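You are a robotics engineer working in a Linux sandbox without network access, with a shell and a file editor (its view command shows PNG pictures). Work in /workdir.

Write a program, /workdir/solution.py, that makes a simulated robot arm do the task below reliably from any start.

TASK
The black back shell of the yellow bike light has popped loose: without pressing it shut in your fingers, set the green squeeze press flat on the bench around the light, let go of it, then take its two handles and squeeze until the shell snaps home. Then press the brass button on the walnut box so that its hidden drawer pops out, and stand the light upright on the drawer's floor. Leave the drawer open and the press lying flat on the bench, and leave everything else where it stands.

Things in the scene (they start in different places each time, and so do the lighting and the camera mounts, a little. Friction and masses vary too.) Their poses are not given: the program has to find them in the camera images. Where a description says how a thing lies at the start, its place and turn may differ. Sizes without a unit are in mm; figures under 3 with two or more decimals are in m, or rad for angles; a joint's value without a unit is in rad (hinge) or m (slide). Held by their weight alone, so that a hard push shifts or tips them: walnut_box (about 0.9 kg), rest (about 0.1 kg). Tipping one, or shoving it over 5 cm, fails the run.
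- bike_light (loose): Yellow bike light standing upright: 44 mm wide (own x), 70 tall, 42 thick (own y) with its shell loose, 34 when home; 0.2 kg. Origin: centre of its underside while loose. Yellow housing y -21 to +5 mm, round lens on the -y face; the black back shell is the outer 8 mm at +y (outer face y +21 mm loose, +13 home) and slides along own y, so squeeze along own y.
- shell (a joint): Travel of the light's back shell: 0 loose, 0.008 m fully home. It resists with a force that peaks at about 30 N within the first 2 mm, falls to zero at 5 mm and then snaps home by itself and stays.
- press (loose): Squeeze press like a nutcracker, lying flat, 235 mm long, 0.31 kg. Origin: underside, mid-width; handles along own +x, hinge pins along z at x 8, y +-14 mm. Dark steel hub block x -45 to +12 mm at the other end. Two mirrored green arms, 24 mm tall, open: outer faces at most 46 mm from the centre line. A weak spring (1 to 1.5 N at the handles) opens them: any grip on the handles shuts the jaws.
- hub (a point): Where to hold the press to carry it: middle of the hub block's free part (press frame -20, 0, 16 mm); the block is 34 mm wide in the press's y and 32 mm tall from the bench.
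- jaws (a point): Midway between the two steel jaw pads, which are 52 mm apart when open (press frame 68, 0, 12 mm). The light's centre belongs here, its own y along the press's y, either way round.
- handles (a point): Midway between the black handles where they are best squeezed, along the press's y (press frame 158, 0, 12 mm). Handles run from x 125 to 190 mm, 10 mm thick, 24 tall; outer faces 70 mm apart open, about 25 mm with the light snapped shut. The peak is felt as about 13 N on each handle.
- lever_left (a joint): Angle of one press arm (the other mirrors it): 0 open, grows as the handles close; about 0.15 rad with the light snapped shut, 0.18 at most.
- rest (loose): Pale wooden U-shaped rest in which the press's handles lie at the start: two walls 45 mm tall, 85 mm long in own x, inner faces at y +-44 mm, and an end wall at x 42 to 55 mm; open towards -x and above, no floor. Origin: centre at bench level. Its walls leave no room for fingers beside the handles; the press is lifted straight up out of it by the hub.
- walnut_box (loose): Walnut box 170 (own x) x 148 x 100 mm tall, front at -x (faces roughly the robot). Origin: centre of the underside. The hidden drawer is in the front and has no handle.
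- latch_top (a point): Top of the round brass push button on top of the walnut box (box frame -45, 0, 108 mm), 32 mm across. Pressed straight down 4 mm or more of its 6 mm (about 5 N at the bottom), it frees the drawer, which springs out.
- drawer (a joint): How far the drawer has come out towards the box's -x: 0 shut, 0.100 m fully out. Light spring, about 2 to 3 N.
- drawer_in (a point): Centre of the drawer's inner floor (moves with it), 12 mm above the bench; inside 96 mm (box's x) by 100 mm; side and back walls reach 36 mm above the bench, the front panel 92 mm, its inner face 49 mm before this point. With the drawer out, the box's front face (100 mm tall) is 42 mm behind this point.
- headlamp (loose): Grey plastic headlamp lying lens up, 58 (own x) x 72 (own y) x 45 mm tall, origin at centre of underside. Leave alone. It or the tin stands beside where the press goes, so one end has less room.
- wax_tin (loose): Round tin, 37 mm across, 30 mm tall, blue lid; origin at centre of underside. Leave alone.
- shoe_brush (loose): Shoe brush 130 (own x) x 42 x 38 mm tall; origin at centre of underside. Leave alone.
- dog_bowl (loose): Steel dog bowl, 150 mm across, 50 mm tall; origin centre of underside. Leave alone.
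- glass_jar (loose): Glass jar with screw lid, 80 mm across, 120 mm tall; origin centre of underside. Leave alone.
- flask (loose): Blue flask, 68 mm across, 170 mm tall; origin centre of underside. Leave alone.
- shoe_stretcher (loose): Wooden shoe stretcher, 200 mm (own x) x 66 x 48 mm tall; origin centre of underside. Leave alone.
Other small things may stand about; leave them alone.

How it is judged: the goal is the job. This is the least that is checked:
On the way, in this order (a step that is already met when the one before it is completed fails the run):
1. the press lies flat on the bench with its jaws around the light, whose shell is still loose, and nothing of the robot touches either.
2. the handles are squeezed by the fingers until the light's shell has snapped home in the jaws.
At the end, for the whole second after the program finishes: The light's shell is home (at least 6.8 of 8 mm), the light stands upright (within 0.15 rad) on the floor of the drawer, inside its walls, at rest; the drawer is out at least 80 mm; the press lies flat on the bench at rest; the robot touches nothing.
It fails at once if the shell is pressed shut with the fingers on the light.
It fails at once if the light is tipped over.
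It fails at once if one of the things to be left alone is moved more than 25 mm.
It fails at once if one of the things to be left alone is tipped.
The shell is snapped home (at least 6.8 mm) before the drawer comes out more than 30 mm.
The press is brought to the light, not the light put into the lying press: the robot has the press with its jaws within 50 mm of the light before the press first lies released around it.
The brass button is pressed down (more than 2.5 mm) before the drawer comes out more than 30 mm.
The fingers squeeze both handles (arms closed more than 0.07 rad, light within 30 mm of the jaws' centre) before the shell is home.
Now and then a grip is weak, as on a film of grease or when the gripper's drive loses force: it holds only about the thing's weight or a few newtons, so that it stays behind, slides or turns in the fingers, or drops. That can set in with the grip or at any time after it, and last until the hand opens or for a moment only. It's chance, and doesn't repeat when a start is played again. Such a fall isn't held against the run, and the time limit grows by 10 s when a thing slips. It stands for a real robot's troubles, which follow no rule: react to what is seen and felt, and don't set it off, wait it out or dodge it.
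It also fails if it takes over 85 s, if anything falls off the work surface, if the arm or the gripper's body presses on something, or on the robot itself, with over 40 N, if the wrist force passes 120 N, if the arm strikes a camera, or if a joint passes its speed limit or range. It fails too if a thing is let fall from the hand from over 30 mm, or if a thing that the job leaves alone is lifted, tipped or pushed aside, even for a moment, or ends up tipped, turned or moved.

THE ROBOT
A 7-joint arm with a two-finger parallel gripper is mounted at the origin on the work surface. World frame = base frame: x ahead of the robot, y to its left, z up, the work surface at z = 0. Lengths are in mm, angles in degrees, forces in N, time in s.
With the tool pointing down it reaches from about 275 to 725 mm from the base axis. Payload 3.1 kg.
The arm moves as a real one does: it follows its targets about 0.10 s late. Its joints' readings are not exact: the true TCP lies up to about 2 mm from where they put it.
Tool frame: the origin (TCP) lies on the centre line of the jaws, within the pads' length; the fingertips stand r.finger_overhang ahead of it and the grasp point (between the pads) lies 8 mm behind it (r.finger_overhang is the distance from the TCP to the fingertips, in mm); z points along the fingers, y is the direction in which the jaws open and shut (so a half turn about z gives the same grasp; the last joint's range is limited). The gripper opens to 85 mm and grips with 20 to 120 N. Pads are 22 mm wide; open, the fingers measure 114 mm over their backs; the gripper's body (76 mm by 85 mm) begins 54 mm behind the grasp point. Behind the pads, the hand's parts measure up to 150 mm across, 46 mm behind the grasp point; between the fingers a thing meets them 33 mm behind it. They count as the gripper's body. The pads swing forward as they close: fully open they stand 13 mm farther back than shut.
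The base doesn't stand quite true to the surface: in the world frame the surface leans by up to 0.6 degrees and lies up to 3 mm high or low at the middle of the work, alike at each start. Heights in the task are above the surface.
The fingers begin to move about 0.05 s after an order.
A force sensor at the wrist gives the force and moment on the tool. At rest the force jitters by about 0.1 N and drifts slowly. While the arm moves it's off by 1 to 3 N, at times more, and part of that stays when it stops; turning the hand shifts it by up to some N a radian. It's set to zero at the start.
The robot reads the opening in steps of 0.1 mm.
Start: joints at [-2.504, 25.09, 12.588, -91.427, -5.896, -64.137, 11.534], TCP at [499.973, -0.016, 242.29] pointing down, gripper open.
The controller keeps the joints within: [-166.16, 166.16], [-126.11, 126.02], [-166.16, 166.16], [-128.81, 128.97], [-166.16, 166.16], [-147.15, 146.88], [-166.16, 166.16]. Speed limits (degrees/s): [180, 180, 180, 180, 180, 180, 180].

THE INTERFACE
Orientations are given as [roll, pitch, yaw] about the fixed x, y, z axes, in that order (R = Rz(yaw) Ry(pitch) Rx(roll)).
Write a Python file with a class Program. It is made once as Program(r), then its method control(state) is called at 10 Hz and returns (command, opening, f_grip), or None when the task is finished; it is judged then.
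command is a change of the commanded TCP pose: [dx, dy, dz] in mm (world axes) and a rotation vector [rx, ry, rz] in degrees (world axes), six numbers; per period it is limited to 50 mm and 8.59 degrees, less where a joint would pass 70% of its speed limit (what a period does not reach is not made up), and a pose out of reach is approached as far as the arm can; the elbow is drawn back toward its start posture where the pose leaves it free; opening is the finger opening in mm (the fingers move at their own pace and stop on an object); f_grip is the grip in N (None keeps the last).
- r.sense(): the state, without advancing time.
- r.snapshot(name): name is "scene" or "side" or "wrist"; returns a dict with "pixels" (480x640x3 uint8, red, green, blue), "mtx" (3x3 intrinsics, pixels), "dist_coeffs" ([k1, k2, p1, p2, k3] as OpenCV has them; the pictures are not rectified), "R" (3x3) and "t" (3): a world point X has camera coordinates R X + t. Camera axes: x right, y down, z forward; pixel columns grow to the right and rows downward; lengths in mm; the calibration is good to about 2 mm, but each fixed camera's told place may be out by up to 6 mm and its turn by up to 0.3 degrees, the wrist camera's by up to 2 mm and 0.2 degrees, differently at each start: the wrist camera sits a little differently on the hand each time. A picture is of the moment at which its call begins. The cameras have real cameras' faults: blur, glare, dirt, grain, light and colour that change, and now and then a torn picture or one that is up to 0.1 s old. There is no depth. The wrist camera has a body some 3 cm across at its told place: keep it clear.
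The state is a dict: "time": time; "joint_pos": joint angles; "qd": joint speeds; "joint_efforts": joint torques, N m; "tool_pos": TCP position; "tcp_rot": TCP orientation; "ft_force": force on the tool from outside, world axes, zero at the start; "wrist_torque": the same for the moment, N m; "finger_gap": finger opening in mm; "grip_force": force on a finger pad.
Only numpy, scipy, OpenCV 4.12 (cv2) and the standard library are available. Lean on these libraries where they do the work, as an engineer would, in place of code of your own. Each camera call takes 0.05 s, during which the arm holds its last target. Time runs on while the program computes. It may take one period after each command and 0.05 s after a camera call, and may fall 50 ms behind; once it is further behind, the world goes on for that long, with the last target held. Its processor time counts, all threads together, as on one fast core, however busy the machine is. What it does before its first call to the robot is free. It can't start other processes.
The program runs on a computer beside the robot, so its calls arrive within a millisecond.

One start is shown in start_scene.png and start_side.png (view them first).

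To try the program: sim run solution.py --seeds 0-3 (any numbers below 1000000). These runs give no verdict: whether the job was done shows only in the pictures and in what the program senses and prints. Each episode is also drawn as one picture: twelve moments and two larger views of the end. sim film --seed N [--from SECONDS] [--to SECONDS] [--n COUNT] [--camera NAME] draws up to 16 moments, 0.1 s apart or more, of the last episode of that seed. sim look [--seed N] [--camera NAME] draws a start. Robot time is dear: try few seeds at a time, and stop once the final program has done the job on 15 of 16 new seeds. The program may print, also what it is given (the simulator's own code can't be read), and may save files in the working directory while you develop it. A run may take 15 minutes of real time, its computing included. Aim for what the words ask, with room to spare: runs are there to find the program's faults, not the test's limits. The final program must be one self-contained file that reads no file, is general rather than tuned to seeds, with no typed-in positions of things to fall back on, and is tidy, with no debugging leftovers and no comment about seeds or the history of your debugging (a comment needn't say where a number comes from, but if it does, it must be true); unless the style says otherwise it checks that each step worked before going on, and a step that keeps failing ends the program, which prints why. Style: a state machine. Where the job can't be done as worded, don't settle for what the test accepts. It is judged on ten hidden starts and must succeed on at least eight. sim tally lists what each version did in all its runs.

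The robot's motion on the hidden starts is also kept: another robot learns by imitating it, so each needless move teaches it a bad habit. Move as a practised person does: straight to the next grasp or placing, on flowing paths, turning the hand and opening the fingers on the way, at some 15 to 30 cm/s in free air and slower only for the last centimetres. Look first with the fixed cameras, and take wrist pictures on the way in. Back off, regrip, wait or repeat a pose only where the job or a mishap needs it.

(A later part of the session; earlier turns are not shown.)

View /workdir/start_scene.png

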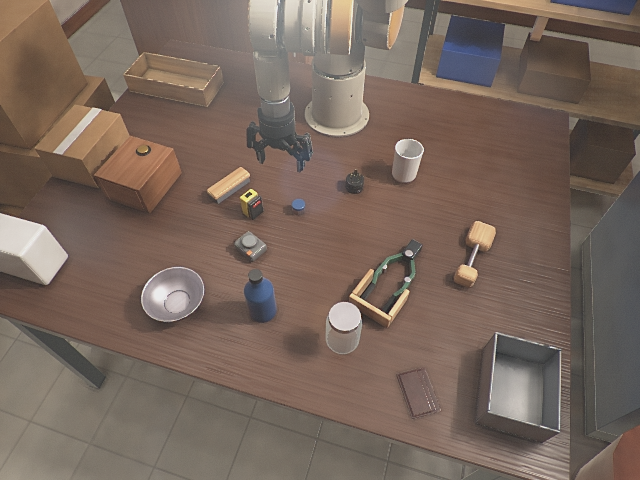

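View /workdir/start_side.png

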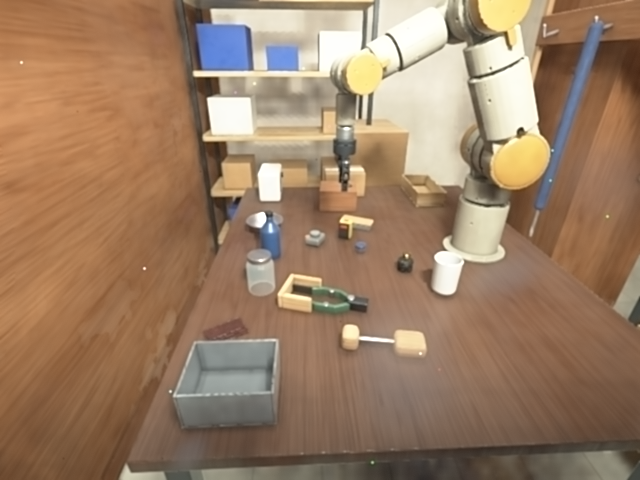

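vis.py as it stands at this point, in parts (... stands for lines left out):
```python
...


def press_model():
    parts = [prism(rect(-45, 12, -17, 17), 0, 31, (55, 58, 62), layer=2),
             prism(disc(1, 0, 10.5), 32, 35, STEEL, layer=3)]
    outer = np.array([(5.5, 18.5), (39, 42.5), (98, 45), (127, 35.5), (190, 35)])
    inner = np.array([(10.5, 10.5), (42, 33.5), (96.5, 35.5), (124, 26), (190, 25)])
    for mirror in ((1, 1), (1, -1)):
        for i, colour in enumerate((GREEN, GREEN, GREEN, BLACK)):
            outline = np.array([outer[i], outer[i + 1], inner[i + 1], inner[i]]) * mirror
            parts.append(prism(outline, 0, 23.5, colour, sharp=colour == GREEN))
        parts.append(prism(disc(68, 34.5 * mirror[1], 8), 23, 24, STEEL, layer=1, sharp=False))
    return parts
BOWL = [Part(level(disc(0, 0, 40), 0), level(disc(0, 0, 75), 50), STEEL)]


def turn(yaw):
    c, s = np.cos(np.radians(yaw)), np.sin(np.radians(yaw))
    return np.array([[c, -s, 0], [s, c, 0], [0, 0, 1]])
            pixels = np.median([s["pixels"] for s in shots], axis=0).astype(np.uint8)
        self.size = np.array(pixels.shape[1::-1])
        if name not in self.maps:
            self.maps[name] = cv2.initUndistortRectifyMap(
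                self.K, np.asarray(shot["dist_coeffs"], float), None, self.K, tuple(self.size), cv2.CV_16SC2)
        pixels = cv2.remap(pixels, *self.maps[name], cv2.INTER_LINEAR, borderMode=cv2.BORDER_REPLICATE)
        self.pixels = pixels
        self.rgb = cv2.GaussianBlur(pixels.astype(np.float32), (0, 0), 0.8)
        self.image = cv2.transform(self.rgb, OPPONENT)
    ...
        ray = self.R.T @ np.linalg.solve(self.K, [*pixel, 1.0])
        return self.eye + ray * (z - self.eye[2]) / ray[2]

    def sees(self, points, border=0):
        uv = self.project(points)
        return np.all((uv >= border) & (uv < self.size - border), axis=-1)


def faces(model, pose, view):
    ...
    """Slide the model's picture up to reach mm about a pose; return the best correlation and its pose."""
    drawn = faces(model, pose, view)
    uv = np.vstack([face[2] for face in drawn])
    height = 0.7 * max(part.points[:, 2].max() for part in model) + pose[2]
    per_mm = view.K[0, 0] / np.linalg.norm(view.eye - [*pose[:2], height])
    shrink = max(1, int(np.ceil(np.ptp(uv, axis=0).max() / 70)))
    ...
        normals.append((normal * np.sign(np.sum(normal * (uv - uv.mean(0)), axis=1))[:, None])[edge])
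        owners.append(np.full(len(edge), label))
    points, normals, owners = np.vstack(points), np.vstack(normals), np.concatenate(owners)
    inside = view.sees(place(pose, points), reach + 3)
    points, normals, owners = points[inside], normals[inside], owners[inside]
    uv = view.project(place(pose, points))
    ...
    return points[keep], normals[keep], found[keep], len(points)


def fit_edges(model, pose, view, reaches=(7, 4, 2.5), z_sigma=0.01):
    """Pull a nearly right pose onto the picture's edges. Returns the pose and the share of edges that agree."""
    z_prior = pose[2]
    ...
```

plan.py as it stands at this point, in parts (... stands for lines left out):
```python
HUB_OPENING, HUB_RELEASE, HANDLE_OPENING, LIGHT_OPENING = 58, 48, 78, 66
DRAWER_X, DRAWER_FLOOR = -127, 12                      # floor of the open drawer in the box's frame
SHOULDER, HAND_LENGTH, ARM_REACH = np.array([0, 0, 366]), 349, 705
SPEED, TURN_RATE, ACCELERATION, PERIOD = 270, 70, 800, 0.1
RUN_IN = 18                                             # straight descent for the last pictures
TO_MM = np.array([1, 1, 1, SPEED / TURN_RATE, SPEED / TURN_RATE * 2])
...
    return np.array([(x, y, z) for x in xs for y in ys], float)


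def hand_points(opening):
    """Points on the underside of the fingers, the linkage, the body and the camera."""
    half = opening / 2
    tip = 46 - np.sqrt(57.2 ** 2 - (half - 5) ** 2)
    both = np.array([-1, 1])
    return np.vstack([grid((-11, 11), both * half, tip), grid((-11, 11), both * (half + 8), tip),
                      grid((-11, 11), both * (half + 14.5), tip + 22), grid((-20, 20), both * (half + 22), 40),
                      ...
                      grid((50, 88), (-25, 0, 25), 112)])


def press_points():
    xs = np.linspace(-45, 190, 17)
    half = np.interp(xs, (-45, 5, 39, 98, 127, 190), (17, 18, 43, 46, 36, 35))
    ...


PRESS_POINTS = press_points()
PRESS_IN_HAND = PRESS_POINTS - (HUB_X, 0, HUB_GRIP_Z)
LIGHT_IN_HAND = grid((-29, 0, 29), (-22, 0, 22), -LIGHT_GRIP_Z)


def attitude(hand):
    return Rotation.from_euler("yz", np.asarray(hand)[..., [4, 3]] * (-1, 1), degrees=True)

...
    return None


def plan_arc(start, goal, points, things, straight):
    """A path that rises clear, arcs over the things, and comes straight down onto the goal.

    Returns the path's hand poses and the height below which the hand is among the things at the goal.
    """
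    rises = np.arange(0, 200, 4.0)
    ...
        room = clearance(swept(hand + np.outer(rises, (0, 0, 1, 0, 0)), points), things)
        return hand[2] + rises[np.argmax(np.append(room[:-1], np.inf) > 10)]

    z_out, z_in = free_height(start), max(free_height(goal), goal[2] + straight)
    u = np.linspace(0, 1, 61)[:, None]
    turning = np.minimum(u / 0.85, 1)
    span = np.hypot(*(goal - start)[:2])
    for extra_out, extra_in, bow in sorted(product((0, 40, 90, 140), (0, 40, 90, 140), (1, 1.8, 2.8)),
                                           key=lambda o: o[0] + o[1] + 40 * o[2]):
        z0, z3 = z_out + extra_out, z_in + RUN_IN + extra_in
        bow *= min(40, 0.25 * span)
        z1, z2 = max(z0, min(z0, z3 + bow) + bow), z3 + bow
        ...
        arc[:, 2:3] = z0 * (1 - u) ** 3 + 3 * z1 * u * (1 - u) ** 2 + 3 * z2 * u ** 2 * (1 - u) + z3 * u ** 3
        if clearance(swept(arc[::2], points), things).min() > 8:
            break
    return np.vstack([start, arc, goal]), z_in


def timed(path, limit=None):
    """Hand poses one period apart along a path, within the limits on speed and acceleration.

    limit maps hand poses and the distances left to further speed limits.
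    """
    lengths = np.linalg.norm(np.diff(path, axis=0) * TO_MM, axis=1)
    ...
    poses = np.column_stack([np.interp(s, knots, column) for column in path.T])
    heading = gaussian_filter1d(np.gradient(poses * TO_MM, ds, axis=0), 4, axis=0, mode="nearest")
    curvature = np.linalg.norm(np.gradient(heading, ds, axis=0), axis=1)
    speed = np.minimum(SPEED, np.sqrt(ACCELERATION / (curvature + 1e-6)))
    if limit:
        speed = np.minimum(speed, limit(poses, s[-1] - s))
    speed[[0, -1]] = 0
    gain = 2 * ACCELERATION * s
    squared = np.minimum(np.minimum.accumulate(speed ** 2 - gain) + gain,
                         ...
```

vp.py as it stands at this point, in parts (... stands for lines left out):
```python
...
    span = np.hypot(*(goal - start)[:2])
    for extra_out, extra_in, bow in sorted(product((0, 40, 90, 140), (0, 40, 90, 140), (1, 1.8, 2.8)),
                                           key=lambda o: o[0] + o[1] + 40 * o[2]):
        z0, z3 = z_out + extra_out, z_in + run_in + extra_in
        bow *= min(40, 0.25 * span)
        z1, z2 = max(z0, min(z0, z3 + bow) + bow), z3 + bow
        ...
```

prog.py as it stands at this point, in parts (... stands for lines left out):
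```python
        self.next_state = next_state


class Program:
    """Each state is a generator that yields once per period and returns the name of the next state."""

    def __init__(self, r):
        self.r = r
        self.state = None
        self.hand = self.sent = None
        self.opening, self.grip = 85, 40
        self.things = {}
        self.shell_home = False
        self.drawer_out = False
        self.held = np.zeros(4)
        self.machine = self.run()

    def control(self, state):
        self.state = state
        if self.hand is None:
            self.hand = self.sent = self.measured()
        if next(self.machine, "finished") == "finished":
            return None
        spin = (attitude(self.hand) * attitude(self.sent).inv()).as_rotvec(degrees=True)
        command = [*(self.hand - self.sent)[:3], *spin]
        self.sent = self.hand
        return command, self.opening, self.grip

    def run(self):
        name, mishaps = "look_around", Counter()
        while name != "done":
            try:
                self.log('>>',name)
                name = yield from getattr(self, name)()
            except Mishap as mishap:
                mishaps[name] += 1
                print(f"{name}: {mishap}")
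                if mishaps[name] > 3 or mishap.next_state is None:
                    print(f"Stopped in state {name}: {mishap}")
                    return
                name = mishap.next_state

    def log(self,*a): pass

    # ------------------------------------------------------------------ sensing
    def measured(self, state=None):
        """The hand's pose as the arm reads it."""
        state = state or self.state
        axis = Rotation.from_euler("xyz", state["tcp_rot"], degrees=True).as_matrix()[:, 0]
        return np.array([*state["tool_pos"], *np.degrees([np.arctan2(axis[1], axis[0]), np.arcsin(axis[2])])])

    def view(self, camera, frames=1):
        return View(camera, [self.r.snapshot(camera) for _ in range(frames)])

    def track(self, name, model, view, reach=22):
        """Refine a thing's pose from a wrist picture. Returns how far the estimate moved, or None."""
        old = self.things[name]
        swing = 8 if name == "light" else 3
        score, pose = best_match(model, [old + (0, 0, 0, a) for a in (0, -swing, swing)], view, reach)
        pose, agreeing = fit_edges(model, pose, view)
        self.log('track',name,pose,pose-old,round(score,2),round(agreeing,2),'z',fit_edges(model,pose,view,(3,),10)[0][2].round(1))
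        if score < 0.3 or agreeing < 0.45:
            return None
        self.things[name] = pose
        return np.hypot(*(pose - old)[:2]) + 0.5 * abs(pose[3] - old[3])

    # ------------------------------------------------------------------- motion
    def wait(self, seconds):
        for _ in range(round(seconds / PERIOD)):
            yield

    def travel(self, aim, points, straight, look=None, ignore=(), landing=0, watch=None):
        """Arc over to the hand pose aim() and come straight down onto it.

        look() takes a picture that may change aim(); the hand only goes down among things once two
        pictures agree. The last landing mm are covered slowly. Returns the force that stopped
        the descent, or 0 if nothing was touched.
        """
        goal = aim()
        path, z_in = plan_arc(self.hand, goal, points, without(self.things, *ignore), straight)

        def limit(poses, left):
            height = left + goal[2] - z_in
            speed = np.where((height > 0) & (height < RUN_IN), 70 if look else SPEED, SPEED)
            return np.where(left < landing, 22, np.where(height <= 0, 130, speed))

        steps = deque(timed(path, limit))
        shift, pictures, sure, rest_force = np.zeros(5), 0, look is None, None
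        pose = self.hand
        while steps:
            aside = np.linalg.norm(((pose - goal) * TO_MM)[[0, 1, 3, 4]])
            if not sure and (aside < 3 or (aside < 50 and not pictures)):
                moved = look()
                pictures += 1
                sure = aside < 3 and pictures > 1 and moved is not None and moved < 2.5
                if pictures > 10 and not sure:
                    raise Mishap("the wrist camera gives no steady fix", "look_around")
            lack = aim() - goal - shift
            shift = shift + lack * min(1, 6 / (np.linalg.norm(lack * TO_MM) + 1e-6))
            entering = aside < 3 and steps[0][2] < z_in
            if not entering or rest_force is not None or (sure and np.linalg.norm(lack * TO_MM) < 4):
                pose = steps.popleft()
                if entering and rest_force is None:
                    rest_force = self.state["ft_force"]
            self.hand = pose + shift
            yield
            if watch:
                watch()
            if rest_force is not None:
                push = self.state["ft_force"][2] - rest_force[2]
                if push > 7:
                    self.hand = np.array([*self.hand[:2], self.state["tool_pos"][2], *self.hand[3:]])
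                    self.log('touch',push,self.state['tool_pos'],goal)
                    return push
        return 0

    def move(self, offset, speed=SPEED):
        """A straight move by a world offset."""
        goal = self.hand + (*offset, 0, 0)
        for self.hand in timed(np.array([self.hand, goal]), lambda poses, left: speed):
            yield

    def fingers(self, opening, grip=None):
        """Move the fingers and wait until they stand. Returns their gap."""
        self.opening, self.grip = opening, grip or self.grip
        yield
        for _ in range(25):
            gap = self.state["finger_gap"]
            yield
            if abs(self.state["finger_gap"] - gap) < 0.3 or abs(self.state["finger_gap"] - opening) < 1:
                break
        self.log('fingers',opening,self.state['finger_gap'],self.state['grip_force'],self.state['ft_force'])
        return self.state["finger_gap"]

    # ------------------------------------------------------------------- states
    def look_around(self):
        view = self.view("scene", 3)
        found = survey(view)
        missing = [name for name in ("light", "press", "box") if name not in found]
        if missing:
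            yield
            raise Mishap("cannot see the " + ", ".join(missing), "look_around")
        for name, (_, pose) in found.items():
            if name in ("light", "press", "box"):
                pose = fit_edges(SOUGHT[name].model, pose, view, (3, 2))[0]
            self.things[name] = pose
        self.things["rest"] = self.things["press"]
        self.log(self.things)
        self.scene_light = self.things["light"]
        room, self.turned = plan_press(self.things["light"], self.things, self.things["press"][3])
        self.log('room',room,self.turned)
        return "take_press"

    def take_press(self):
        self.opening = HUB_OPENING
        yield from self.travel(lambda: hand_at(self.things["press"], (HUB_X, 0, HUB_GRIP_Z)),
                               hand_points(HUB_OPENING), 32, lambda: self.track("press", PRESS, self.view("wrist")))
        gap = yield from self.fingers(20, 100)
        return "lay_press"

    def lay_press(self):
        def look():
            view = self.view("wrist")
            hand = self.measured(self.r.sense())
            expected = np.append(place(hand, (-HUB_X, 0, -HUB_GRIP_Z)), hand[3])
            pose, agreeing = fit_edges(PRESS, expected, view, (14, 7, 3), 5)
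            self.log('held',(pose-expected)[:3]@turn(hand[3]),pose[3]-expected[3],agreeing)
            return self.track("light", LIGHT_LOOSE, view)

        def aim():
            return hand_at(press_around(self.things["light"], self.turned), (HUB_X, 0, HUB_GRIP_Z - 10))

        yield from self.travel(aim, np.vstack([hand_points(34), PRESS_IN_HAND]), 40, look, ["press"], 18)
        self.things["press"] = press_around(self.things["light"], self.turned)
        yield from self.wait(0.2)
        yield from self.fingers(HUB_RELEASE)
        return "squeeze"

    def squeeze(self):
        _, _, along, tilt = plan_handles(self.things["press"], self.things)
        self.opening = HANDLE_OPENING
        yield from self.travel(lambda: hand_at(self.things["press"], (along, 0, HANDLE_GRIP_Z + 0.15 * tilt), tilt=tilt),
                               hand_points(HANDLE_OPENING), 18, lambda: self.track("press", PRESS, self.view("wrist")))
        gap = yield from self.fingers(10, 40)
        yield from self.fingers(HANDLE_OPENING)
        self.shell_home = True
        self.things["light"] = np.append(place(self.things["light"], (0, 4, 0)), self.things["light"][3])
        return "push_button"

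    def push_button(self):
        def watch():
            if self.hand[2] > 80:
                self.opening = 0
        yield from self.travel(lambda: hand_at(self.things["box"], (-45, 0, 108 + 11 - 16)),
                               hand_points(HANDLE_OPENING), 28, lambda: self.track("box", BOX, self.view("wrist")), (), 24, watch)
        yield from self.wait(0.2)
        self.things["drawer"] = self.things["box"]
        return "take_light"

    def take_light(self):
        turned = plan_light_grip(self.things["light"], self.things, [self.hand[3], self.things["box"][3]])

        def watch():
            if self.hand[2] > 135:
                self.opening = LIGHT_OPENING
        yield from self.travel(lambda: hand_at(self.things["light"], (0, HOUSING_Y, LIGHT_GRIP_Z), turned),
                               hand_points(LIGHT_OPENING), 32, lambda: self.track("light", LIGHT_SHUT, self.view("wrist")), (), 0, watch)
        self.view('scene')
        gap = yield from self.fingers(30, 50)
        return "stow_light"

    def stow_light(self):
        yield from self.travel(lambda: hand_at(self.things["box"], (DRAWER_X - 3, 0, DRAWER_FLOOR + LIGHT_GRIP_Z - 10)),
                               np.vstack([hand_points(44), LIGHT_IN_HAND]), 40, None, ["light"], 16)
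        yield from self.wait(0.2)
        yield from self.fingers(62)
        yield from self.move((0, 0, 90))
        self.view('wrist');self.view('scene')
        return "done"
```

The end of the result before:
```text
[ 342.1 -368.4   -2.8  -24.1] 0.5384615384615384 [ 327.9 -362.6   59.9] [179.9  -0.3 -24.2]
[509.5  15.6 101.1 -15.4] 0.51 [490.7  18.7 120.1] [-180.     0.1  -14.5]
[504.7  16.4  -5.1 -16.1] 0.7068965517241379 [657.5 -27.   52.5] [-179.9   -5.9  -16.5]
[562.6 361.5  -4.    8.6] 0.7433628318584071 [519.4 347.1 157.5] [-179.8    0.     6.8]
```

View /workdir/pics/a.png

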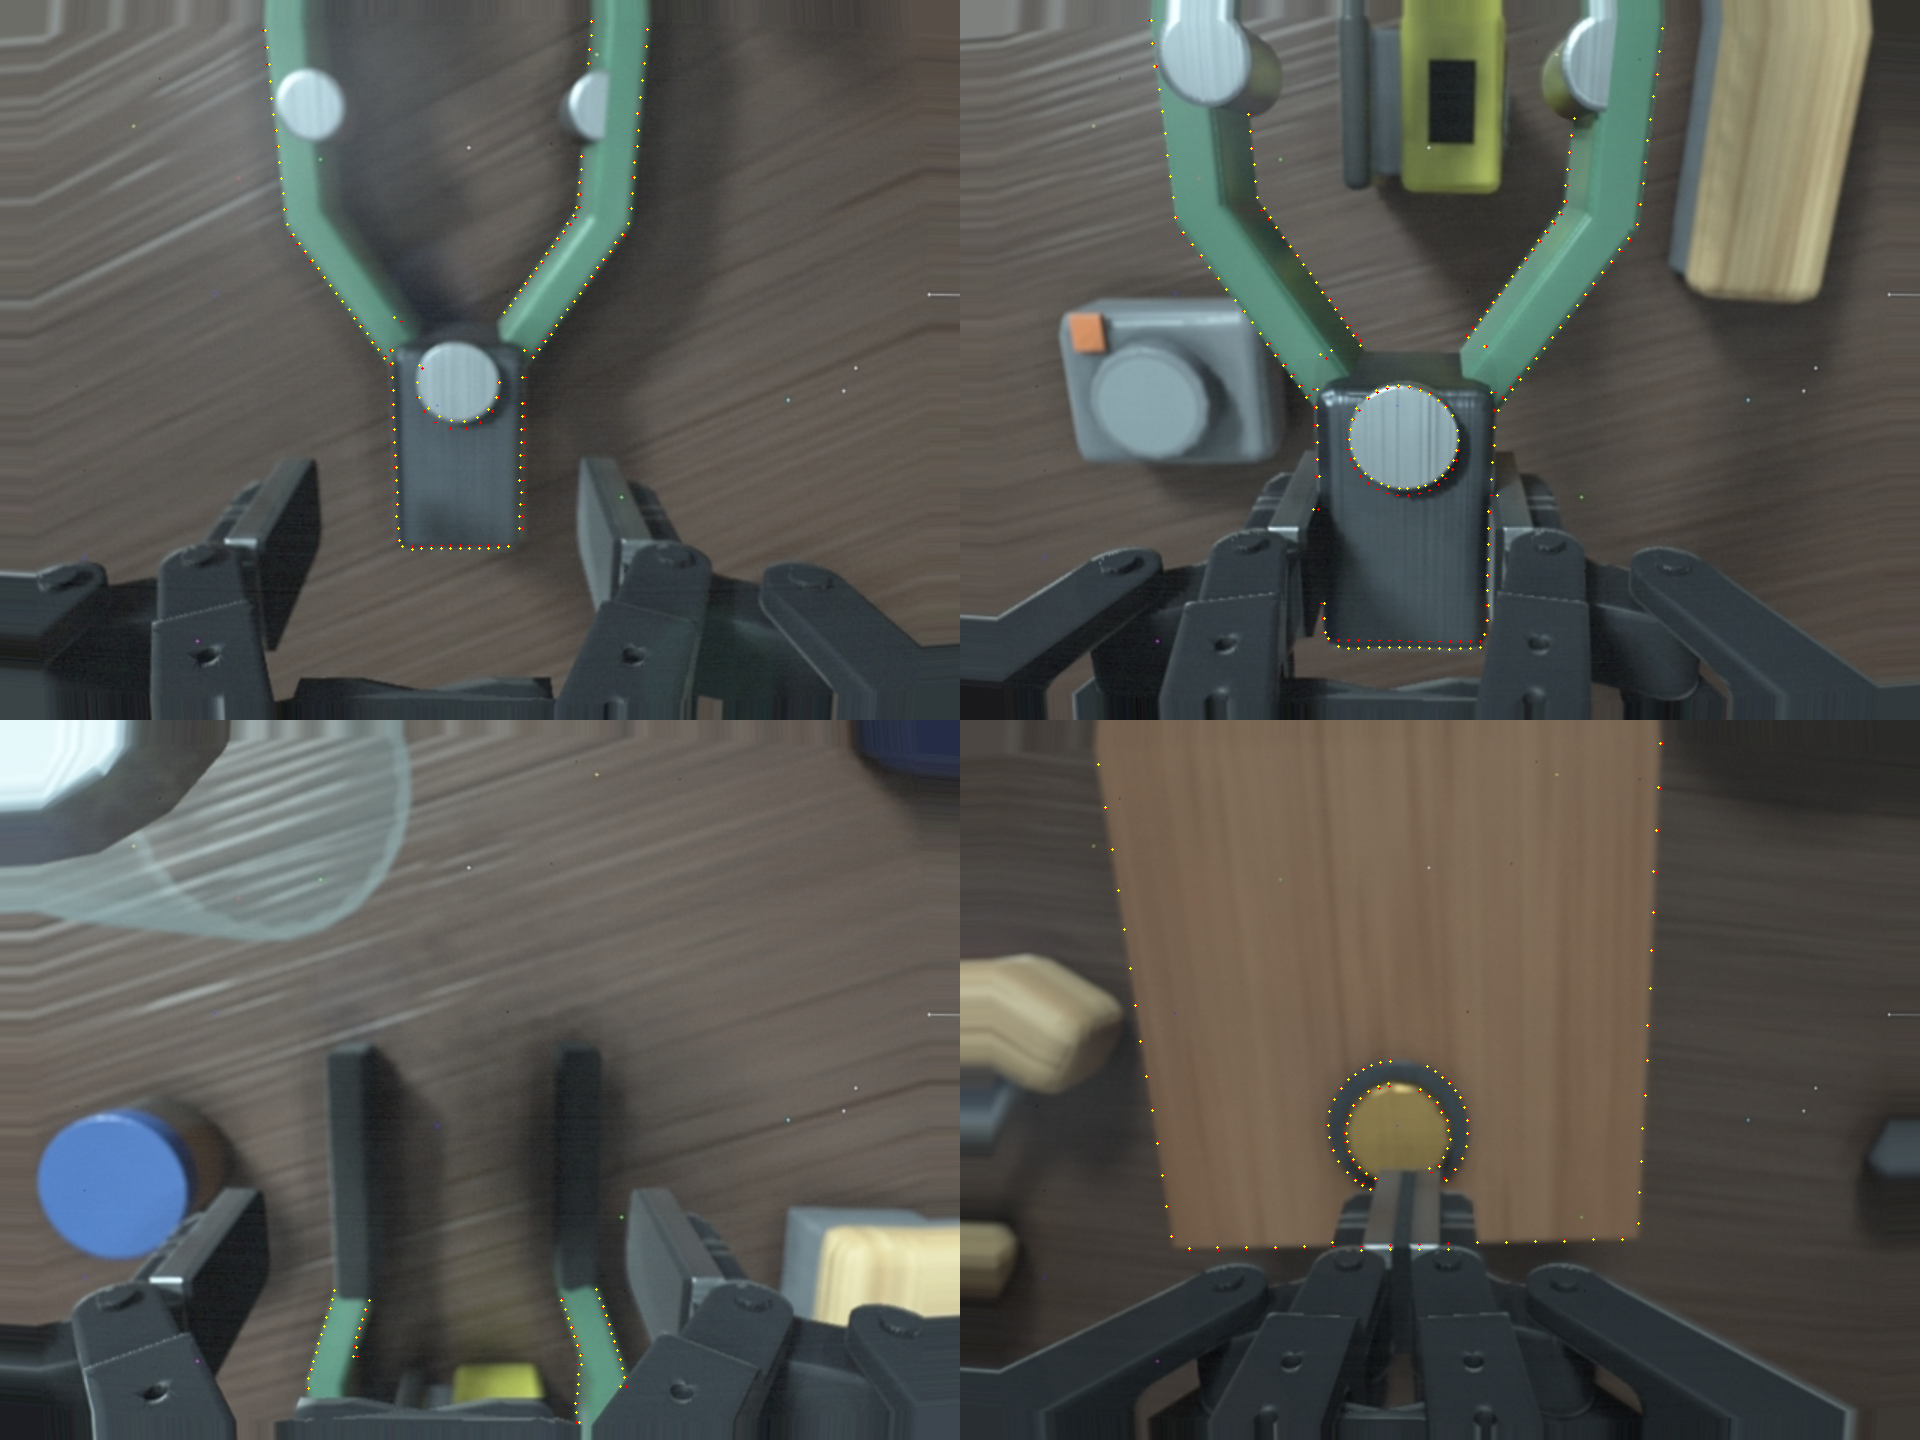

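```bash
cd /workdir; python3 - <<'E'
s=open('vis.py').read()
def rep(a,b):
    global s
    assert a in s,a
    s=s.replace(a,b)
rep('prism(rect(-45, 12, -17, 17), 0, 31,','prism(rect(-45, 12, -17, 17), 0, 31.5,')
rep('prism(disc(1, 0, 10.5), 32, 35, STEEL','prism(disc(2, 0, 10.7), 34.5, 35, STEEL')
rep('[(5.5, 18.5), (39, 42.5), (98, 45), (127, 35.5), (190, 35)]','[(6, 18.5), (39.7, 42.5), (98.5, 45), (127, 35.5), (190, 35)]')
rep('[(10.5, 10.5), (42, 33.5), (96.5, 35.5), (124, 26), (190, 25)]','[(11, 10.5), (42.7, 33.5), (97, 35.5), (124, 26), (190, 25)]')
rep(', colour, sharp=colour == GREEN))',', colour))')
rep('''            self.maps[name] = cv2.initUndistortRectifyMap(
                self.K, np.asarray(shot["dist_coeffs"], float), None, self.K, tuple(self.size), cv2.CV_16SC2)
        pixels = cv2.remap(pixels, *self.maps[name], cv2.INTER_LINEAR, borderMode=cv2.BORDER_REPLICATE)
''','''            maps = cv2.initUndistortRectifyMap(
                self.K, np.asarray(shot["dist_coeffs"], float), None, self.K, tuple(self.size), cv2.CV_16SC2)
            self.maps[name] = maps, cv2.remap(np.ones(pixels.shape[:2], np.uint8), *maps, cv2.INTER_LINEAR)
        maps, valid = self.maps[name]
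        self.valid = valid.copy()
        pixels = cv2.remap(pixels, *maps, cv2.INTER_LINEAR, borderMode=cv2.BORDER_REPLICATE)
''')
rep('''    def sees(self, points, border=0):
        uv = self.project(points)
        return np.all((uv >= border) & (uv < self.size - border), axis=-1)
''','''    def hide(self, points):
        """Disregard the part of the picture that the hull of some points covers."""
        cv2.fillConvexPoly(self.valid, cv2.convexHull(self.project(points).astype(np.int32)), 0)

    def sees(self, points):
        uv = self.project(points).astype(int)
        inside = np.clip(uv, 5, self.size - 6)
        return np.all(uv == inside, axis=-1) & (self.valid[inside[:, 1], inside[:, 0]] > 0)
''')
rep('view.sees(place(pose, points), reach + 3)','view.sees(place(pose, points))')
a=s.index('def fit_edges');b=s.index('CUES =')
s=s[:a]+'''def fit_edges(model, pose, view, reaches=(3, 1.7, 1.2), z_sigma=0.01):
    """Pull a nearly right pose onto the picture's edges, looking for them over shrinking reaches in mm.

    Returns the pose and the share of the edges that agree with it.
    """
    z_prior = pose[2]
    per_mm = view.K[0, 0] / (view.eye[2] - pose[2] - height_of(model))
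    for reach in reaches:
        reach = round(max(reach * per_mm, 2.5))
        points, normals, found, sought = find_edges(model, pose, view, reach)
        if len(points) < 12:
            return pose, 0.0

        def misses(p):
            return np.sum((view.project(place(p, points)) - found) * normals, axis=1)

        def residuals(p):
            return np.append(misses(p), (p[2] - z_prior) / z_sigma)

        pose = least_squares(residuals, pose, loss="cauchy", f_scale=reach / 4, max_nfev=8, x_scale="jac").x
    return pose, np.sum(np.abs(misses(pose)) < max(1.3, 0.7 * per_mm)) / sought


'''+s[b:]
rep('0.7 * max(part.points[:, 2].max() for part in model) + pose[2]','pose[2] + 0.7 * height_of(model)')
rep('def turn(yaw):','''def height_of(model):
    return max(part.points[:, 2].max() for part in model)


def turn(yaw):''')
open('vis.py','w').write(s)

s=open('plan.py').read()
rep('def plan_arc(start, goal, points, things, straight):','def plan_arc(start, goal, points, things, rise, straight, run_in):')
rep('''    Returns the path's hand poses and the height below which the hand is among the things at the goal.''','''    It rises at least rise and descends at least straight mm, plus a run-in. Returns the path's hand poses
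    and the heights below which the hand is among the things at its start and at its goal.''')
rep('z_out, z_in = free_height(start), max','z_out, z_in = max(free_height(start), start[2] + rise), max')
rep('z_in + RUN_IN','z_in + run_in')
rep('return np.vstack([start, arc, goal]), z_in','return np.vstack([start, arc, goal]), z_out, z_in')
rep('def press_points():','''def hand_hulls(opening):
    """Convex lumps that cover what the wrist camera sees of the gripper."""
    half = opening / 2
    hulls = [grid((-40, 22), (-40, 40), 44)]
    for side in (-1, 1):
        base = grid((-13, 15), side * np.array([half - 2, half + 18]), 30)
        hulls.append(np.vstack([grid((-13, 13), side * np.array([half - 1, half + 10]), fingertip(opening) - 2), base]))
        hulls.append(np.vstack([base, grid((-20, 15), [side * (half + 50)], 48), grid((-20, 22), (0, side * 90), 75)]))
    return hulls


def press_points():''')
rep('    tip = 46 - np.sqrt(57.2 ** 2 - (half - 5) ** 2)\n','    tip = fingertip(opening)\n')
rep('def hand_points(','''def fingertip(opening):
    """Height of the fingertips above the TCP: the pads swing back on their links as they open."""
    return 46 - np.sqrt(57.2 ** 2 - (opening / 2 - 5) ** 2)


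def hand_points(''')
open('plan.py','w').write(s)

s=open('prog.py').read()
s=s[:s.index('class Program')]+'''class Program:
    """Each state is a generator that yields once per period and returns the name of the next state."""

    def __init__(self, r):
        self.r = r
        self.state = None
        self.hand = self.sent = None     # the hand pose wanted, and the one last sent to the arm
        self.trim = np.zeros(5)          # makes up for the arm's steady tracking error
        self.opening, self.grip = 85, 40
        self.things = {}                 # poses by name
        self.press_turn = 0              # from the light's yaw to the press's
        self.light_spot = None           # where the light must go to leave room for the press
        self.light_turn = 0              # from the light's yaw to the hand's
        self.shell_home = False
        self.machine = self.run()

    def control(self, state):
        self.state = state
        if self.hand is None:
            self.hand = self.sent = self.measured(state)
        if next(self.machine, "finished") == "finished":
            return None
        target = self.hand + self.trim
        spin = (attitude(target) * attitude(self.sent).inv()).as_rotvec(degrees=True)
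        command = [*(target - self.sent)[:3], *spin]
        self.sent = target
        return command, self.opening, self.grip

    def run(self):
        name, mishaps = "look_around", Counter()
        while name != "done":
            try:
                self.log('>>',name)
                name = yield from getattr(self, name)()
            except Mishap as mishap:
                mishaps[name] += 1
                print(f"{name}: {mishap}")
                if mishaps[name] > 3 or mishap.next_state is None:
                    print(f"Stopped in state {name}: {mishap}")
                    return
                name = mishap.next_state

    def log(self,*a): pass

    # ------------------------------------------------------------------ sensing
    @staticmethod
    def measured(state):
        """The hand's pose as the arm reads it."""
        axis = Rotation.from_euler("xyz", state["tcp_rot"], degrees=True).as_matrix()[:, 0]
        return np.array([*state["tool_pos"], *np.degrees([np.arctan2(axis[1], axis[0]), np.arcsin(axis[2])])])

    def scene_view(self, frames):
        return View("scene", [self.r.snapshot("scene") for _ in range(frames)])

    def wrist_view(self):
        """A wrist picture with the gripper masked out, and the hand's pose when it was taken."""
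        state = self.r.sense()
        view, hand = View("wrist", [self.r.snapshot("wrist")]), self.measured(state)
        for hull in hand_hulls(state["finger_gap"]):
            view.hide(swept(hand, hull)[0])
        return view, hand

    def track(self, name, model, view, reach=22):
        """Refine a thing's pose from a wrist picture. Returns how far the estimate moved, or None."""
        old = self.things[name]
        swing = 8 if name == "light" else 3
        score, pose = best_match(model, [old + (0, 0, 0, a) for a in (0, -swing, swing)], view, reach)
        pose, agreeing = fit_edges(model, pose, view, z_sigma=0.01 if name == "light" else 2)
        self.log('track',name,pose,pose-old,round(score,2),round(agreeing,2),'z',fit_edges(model,pose,view,(1.2,),10)[0][2].round(1))
        if score < 0.3 or agreeing < 0.5 or abs(pose[2] - old[2]) > 12:
            return None
        self.things[name] = pose
        if name == "light" and not self.shell_home:
            # The scene camera placed the light's neighbours with the same error as the light.
            for other in self.things.keys() & {*BESIDE_LIGHT, "flask", "jar", "bowl"}:
                self.things[other] = self.things[other] + (pose - old) * (1, 1, 0, 0)
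        return np.hypot(*(pose - old)[:2]) + 0.5 * abs(pose[3] - old[3])

    def looker(self, name, model):
        return lambda: self.track(name, model, self.wrist_view()[0])

    # ------------------------------------------------------------------- motion
    def travel(self, aim, straight, opening=None, load=None, rise=0, look=None, feel=None, watch=None):
        """Arc over to the hand pose aim() and come straight down onto it.

        The fingers move to the opening on the way; load names the thing carried. look() takes a picture that
        may change aim(): the hand only goes down among things once two pictures agree. With feel, the hand
        creeps on past the aim until it meets that force. watch() is called after each period.
        Returns whether the descent was stopped by a touch.
        """
        goal, gap = aim(), self.state["finger_gap"]
        points = [hand_points(w) for w in np.linspace(gap, gap if opening is None else opening, 3)]
        points += [IN_HAND[load]] if load else []
        path, z_out, z_in = plan_arc(self.hand, goal, np.vstack(points), without(self.things, load),
                                     rise, straight, RUN_IN if look else 0)
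        beyond = 14 if feel else 0
        path = np.vstack([path, goal - (0, 0, beyond, 0, 0)])

        def limit(left):
            above = left - beyond
            speed = np.where(above < z_in - goal[2] + (RUN_IN if look else 0), 75 if look else 130, SPEED)
            speed = np.where(above < z_in - goal[2], 130, speed)
            return np.where(above < 5, CREEP, speed) if feel else speed

        steps = deque(timed(path, limit))
        pose, shift, recent = self.hand, np.zeros(5), deque(maxlen=3)
        pictures, sure, rest_force, waited = 0, look is None, None, 0
        while steps:
            aside = sideways(pose - goal)
            if opening is not None and pose[2] > z_out - 3:
                self.opening = opening
            if not sure and (aside < 3 or (aside < 30 and not pictures)):
                moved = look()
                pictures += 1
                sure = aside < 3 and pictures > 1 and moved is not None and moved < 2.5
                if pictures > 10 and not sure:
                    raise Mishap("the wrist camera gives no steady fix", "step_back")
            lack = aim() - goal - shift
            shift = shift + lack * min(1, 6 / (np.linalg.norm(lack * TO_MM) + 1e-6))
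            entering = aside < 3 and steps[0][2] < z_in and rest_force is None
            if entering and sure and sideways(lack) < 4:
                rest_force = self.state["ft_force"]
            if not entering or rest_force is not None:
                pose = steps.popleft()
            self.hand = pose + shift
            recent.append(self.hand)
            yield
            if watch:
                watch()
            if aside < 3 and len(recent) == 3 and sideways(recent[0] - recent[2]) < 1.5:
                error = self.hand - self.measured(self.state)
                self.trim = self.trim + 0.35 * error * (1, 1, 0, 1, 1)
            if rest_force is not None:
                creeping = feel and pose[2] < goal[2] + 3
                if self.state["ft_force"][2] - rest_force[2] > (feel if creeping else 8):
                    self.hand = np.array([*self.hand[:2], self.state["tool_pos"][2] + 0.4, *self.hand[3:]])
                    self.log('touch',self.state["ft_force"]-rest_force,self.state['tool_pos'],'rel',self.state['tool_pos']-aim()[:3])
                    return True
        return False

    def move(self, offset, speed=SPEED):
        """A straight move by a world offset."""
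        for self.hand in timed(np.array([self.hand, self.hand + (*offset, 0, 0)]), lambda left: speed):
            yield

    def fingers(self, opening, grip=None):
        """Move the fingers and wait until they stand. Returns their gap."""
        self.opening, self.grip = opening, grip or self.grip
        yield
        for _ in range(25):
            gap = self.state["finger_gap"]
            yield
            if abs(self.state["finger_gap"] - gap) < 0.5 or abs(self.state["finger_gap"] - opening) < 1:
                break
        self.log('fingers',opening,round(self.state['finger_gap'],1),round(self.state['grip_force'],1),self.state['ft_force'])
        return self.state["finger_gap"]

    # ------------------------------------------------------------------- states
    def look_around(self):
        view = self.scene_view(3)
        found = survey(view)
        missing = [name for name in ("light", "press", "box") if name not in found]
        if missing:
            yield
            raise Mishap("cannot see the " + ", ".join(missing), "look_around")
        for name, (_, pose) in found.items():
            if name in ("light", "press", "box"):
                pose = fit_edges(SOUGHT[name].model, pose, view, (7, 5))[0]
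            self.things[name] = pose
        self.things["rest"] = self.things["press"]
        self.log({k:v[[0,1,3]] for k,v in self.things.items()})
        return "choose_layout"

    def choose_layout(self):
        light, press_yaw = self.things["light"], self.things["press"][3]
        room, self.press_turn = plan_press(light, self.things, press_yaw)
        self.log('room',room,self.press_turn)
        if room > 2:
            return "take_press"
        self.light_spot = plan_room(light, self.things, press_yaw)
        if self.light_spot is None:
            yield
            raise Mishap("there is no room for the press around the light", None)
        self.light_spot = self.light_spot - light
        return "take_light"

    def shift_light(self):
        spot = self.things["light"] + self.light_spot
        yield from self.travel(lambda: hand_at(spot, (0, HOUSING_Y, LIGHT_GRIP_Z), self.light_turn), 6,
                               load="light", rise=4, feel=4)
        self.things["light"] = spot
        yield from self.fingers(LIGHT_OPENING)
        return "choose_layout"

    def take_press(self):
        yield from self.travel(lambda: hand_at(self.things["press"], (HUB_X, 0, HUB_GRIP_Z)), 30, HUB_OPENING,
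                               look=self.looker("press", PRESS))
        gap = yield from self.fingers(20, 100)
        return "lay_press"

    def lay_press(self):
        self.things["light"] = np.array([*self.things["light"][:2], self.things["press"][2], self.things["light"][3]])
        held = np.zeros(3)
        checked = []

        def check_hold(view, hand):
            expected = np.append(place(hand, (-HUB_X, 0, -HUB_GRIP_Z)), hand[3])
            pose, agreeing = fit_edges(PRESS, expected, view, (6, 3, 1.5), 3)
            self.log('held',(pose-expected)[:3]@turn(hand[3]),round(pose[3]-expected[3],1),round(agreeing,2))
            if agreeing > 0.5:
                held[:] = (pose - expected)[:3] @ turn(hand[3]) + (0, 68 * np.radians(pose[3] - expected[3]), 0)

        def watch():
            if not checked and self.hand[2] > 50:
                checked.append(check_hold(*self.wrist_view()))

        def look():
            view, hand = self.wrist_view()
            check_hold(view, hand)
            return self.track("light", LIGHT_LOOSE, view)

        def aim():
            return hand_at(press_around(self.things["light"], self.press_turn), (HUB_X - held[0], -held[1], HUB_GRIP_Z))

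        yield from self.travel(aim, 40, load="press", look=look, feel=6, watch=watch)
        bench = self.hand[2] - HUB_GRIP_Z
        self.things["light"][2] = bench
        self.things["press"] = press_around(self.things["light"], self.press_turn)
        yield from self.fingers(HUB_RELEASE)
        return "squeeze"

    def squeeze(self):
        _, _, along, tilt = plan_handles(self.things["press"], self.things)
        bench = self.things["press"][2]

        def aim():
            hand = hand_at(self.things["press"], (along, 0, 0), tilt=tilt)
            hand[2] = bench + HANDLE_GRIP_Z + 0.15 * tilt
            return hand

        yield from self.travel(aim, 18, HANDLE_OPENING, look=self.looker("press", PRESS))
        gap = yield from self.fingers(10, 40)
        yield from self.fingers(HANDLE_OPENING)
        self.shell_home = True
        self.things["light"] = np.append(place(self.things["light"], (0, 4, 0)), self.things["light"][3])
        return "push_button"

    def push_button(self):
        yield from self.travel(lambda: hand_at(self.things["box"], (-45, 0, 108 + 11)), 14, 0,
                               look=self.looker("box", BOX), feel=8)
        self.things["drawer"] = self.things["box"]
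        return "take_light"

    def take_light(self):
        after = self.things["box" if self.shell_home else "press"]
        self.light_turn = plan_light_grip(self.things["light"], self.things, [self.hand[3], after[3]])
        yield from self.travel(lambda: hand_at(self.things["light"], (0, HOUSING_Y, LIGHT_GRIP_Z), self.light_turn), 32,
                               LIGHT_OPENING, look=self.looker("light", LIGHT_SHUT if self.shell_home else LIGHT_LOOSE))
        self.scene_view(1)
        gap = yield from self.fingers(30, 50)
        return "stow_light" if self.shell_home else "shift_light"

    def stow_light(self):
        seen=[]
        def watch():
            if not seen and np.hypot(*(self.hand-aim())[:2])<10: seen.append(self.wrist_view())
        aim=lambda: hand_at(self.things["box"], (DRAWER_X - 3, 0, DRAWER_FLOOR + LIGHT_GRIP_Z))
        yield from self.travel(aim, 40, load="light", feel=4, watch=watch)
        yield from self.fingers(62)
        yield from self.move((0, 0, 90))
        self.wrist_view();self.scene_view(1)
        return "done"

    def step_back(self):
        yield
        return "done"
'''
open('prog.py','w').write(s)
s=open('plan.py').read()
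rep('''PRESS_IN_HAND = PRESS_POINTS - (HUB_X, 0, HUB_GRIP_Z)
LIGHT_IN_HAND = grid((-29, 0, 29), (-22, 0, 22), -LIGHT_GRIP_Z)''','''IN_HAND = {"press": PRESS_POINTS - (HUB_X, 0, HUB_GRIP_Z), "light": grid((-29, 0, 29), (-22, 0, 22), -LIGHT_GRIP_Z)}''')
rep('def attitude(hand):','''def sideways(change):
    """The size of a change of the hand's pose, leaving out its height."""
    return np.linalg.norm(change * TO_MM * (1, 1, 0, 1, 1))


def attitude(hand):''')
rep('SPEED, TURN_RATE, ACCELERATION, PERIOD = 270, 70, 800, 0.1','SPEED, CREEP, TURN_RATE, ACCELERATION, PERIOD = 270, 11, 70, 800, 0.1')
rep('def timed(path, limit=None):','def timed(path, limit):')
rep('limit maps hand poses and the distances left to further','limit maps the distances left to further')
rep('''    speed = np.minimum(SPEED, np.sqrt(ACCELERATION / (curvature + 1e-6)))
    if limit:
        speed = np.minimum(speed, limit(poses, s[-1] - s))
''','''    speed = np.minimum(limit(s[-1] - s), np.sqrt(ACCELERATION / (curvature + 1e-6)))
''')
open('plan.py','w').write(s)
E
cat > b.sh <<'E'
cd /workdir; cat vis.py plan.py prog.py devtail.py > dev.py
E
sh b.sh; sim run dev.py --seeds 1
```

```text
seed 1: ran (24.0 s, 0.3 s of it while the program computed)
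  peaks (forces smoothed over 0.04 s; joint_speed as a share of its limit): {'wrist_N': 22.8, 'joint_speed': 0.33}
  printed:
      0.0 >> look_around
      0.0 {'light': array([578.4,  -1.9, -14.7]), 'press': array([ 349.6, -366.6,  -23.9]), 'box': array([572.8, 358. ,   7.4]), 'flask': array([ 755.7, -183.9,    0. ]), 'bowl': array([767.1, 223.1,   0. ]), 'tin': array([686.2,  56.5,   0. ]), 'headlamp': array([518.7, 106.8, 165. ]), 'brush': array([ 560.8, -109.6,  165. ]), 'jar': array([778.7,  -1.8,   0. ]), 'rest': array([ 349.6, -366.6,  -23.9])}
      0.0 >> choose_layout
      0.0 room 11.999995729213623 0
      0.0 >> take_press
      2.1 track press [ 343.3 -369.1   -1.3  -25.5] [-6.3 -2.5 -1.3 -1.5] 0.76 0.6 z -2.3
      2.4 track press [ 342.2 -368.8   -2.2  -24.9] [-1.   0.3 -0.9  0.6] 0.74 0.58 z -2.5
      3.5 fingers 20 32.5 102.2 [ 1.5  1.7 12.6]
      3.5 >> lay_press
      3.8 held [1.5 2.2 0.8] -0.0 0.74
      5.6 held [1.7 2.  2.1] 0.3 0.68
      5.6 track light [573.8  -0.9  -2.2 -15.5] [-4.6  1.   0.  -0.8] 0.62 0.76 z -1.0
      5.8 held [0.9 2.1 0.3] 0.2 0.75
      5.8 track light [573.2  -2.6  -2.2 -15.5] [-0.7 -1.7 -0.  -0.1] 0.81 0.99 z -3.8
      7.6 touch [-3.   1.1 10.1] [488.   19.   12.4] rel [ 1.2 -0.  -2.4]
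      7.8 fingers 48 48.0 0.0 [ 0.1 -0.4  0.9]
      7.8 >> squeeze
      8.9 track press [507.6  15.9  -5.1 -15.7] [ 0.   0.3 -0.9 -0.1] 0.38 0.52 z -5.3
      9.2 track press [507.6  13.5  -3.9 -15. ] [-0.1 -2.3  1.2  0.6] 0.51 0.52 z -3.6
      9.3 track press [508.2  14.3  -3.8 -15.4] [ 0.6  0.8  0.2 -0.3] 0.6 0.55 z -3.8
     10.3 fingers 10 29.4 37.5 [-3.2  1.3 20.8]
     10.8 fingers 78 77.5 0.0 [-0.6 -0.6  0.6]
     10.8 >> push_button
     12.8 track box [562.5 361.7  -3.8   9.3] [-10.3   3.7  -3.8   1.9] 0.66 0.99 z -3.8
     13.0 track box [562.5 361.5  -4.1   8.8] [ 0.  -0.3 -0.2 -0.5] 0.79 0.98 z -4.0
     14.6 touch [-2.  -0.1  9.9] [519.8 355.1 110.7] rel [ 1.7  0.5 -4.3]
     14.6 >> take_light
     16.6 track light [573.3  -2.1  -4.2 -15.5] [-1.  -3.4  0.   0. ] 0.73 0.0 z -4.2
     16.8 track light [573.3  -3.   -4.2 -15.5] [-0.9 -4.3 -0.   0. ] 0.73 0.86 z -6.5
     16.9 track light [573.   -3.2  -4.2 -13.6] [-0.3 -0.2 -0.   1.9] 0.74 0.92 z -4.5
     18.1 fingers 30 43.3 52.8 [0.9 3.5 4. ]
     18.1 >> stow_light
     21.7 touch [-1.9 -0.8  7. ] [434.7 340.2  56.7] rel [ 0.6 -1.4 -0.2]
     21.9 fingers 62 61.6 0.0 [0.5 0.6 0.5]
    /workdir/data/run_14928.63.pkl
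seed 1 drawn, picture: /workdir/pics/film_27_1.png
1 run
```

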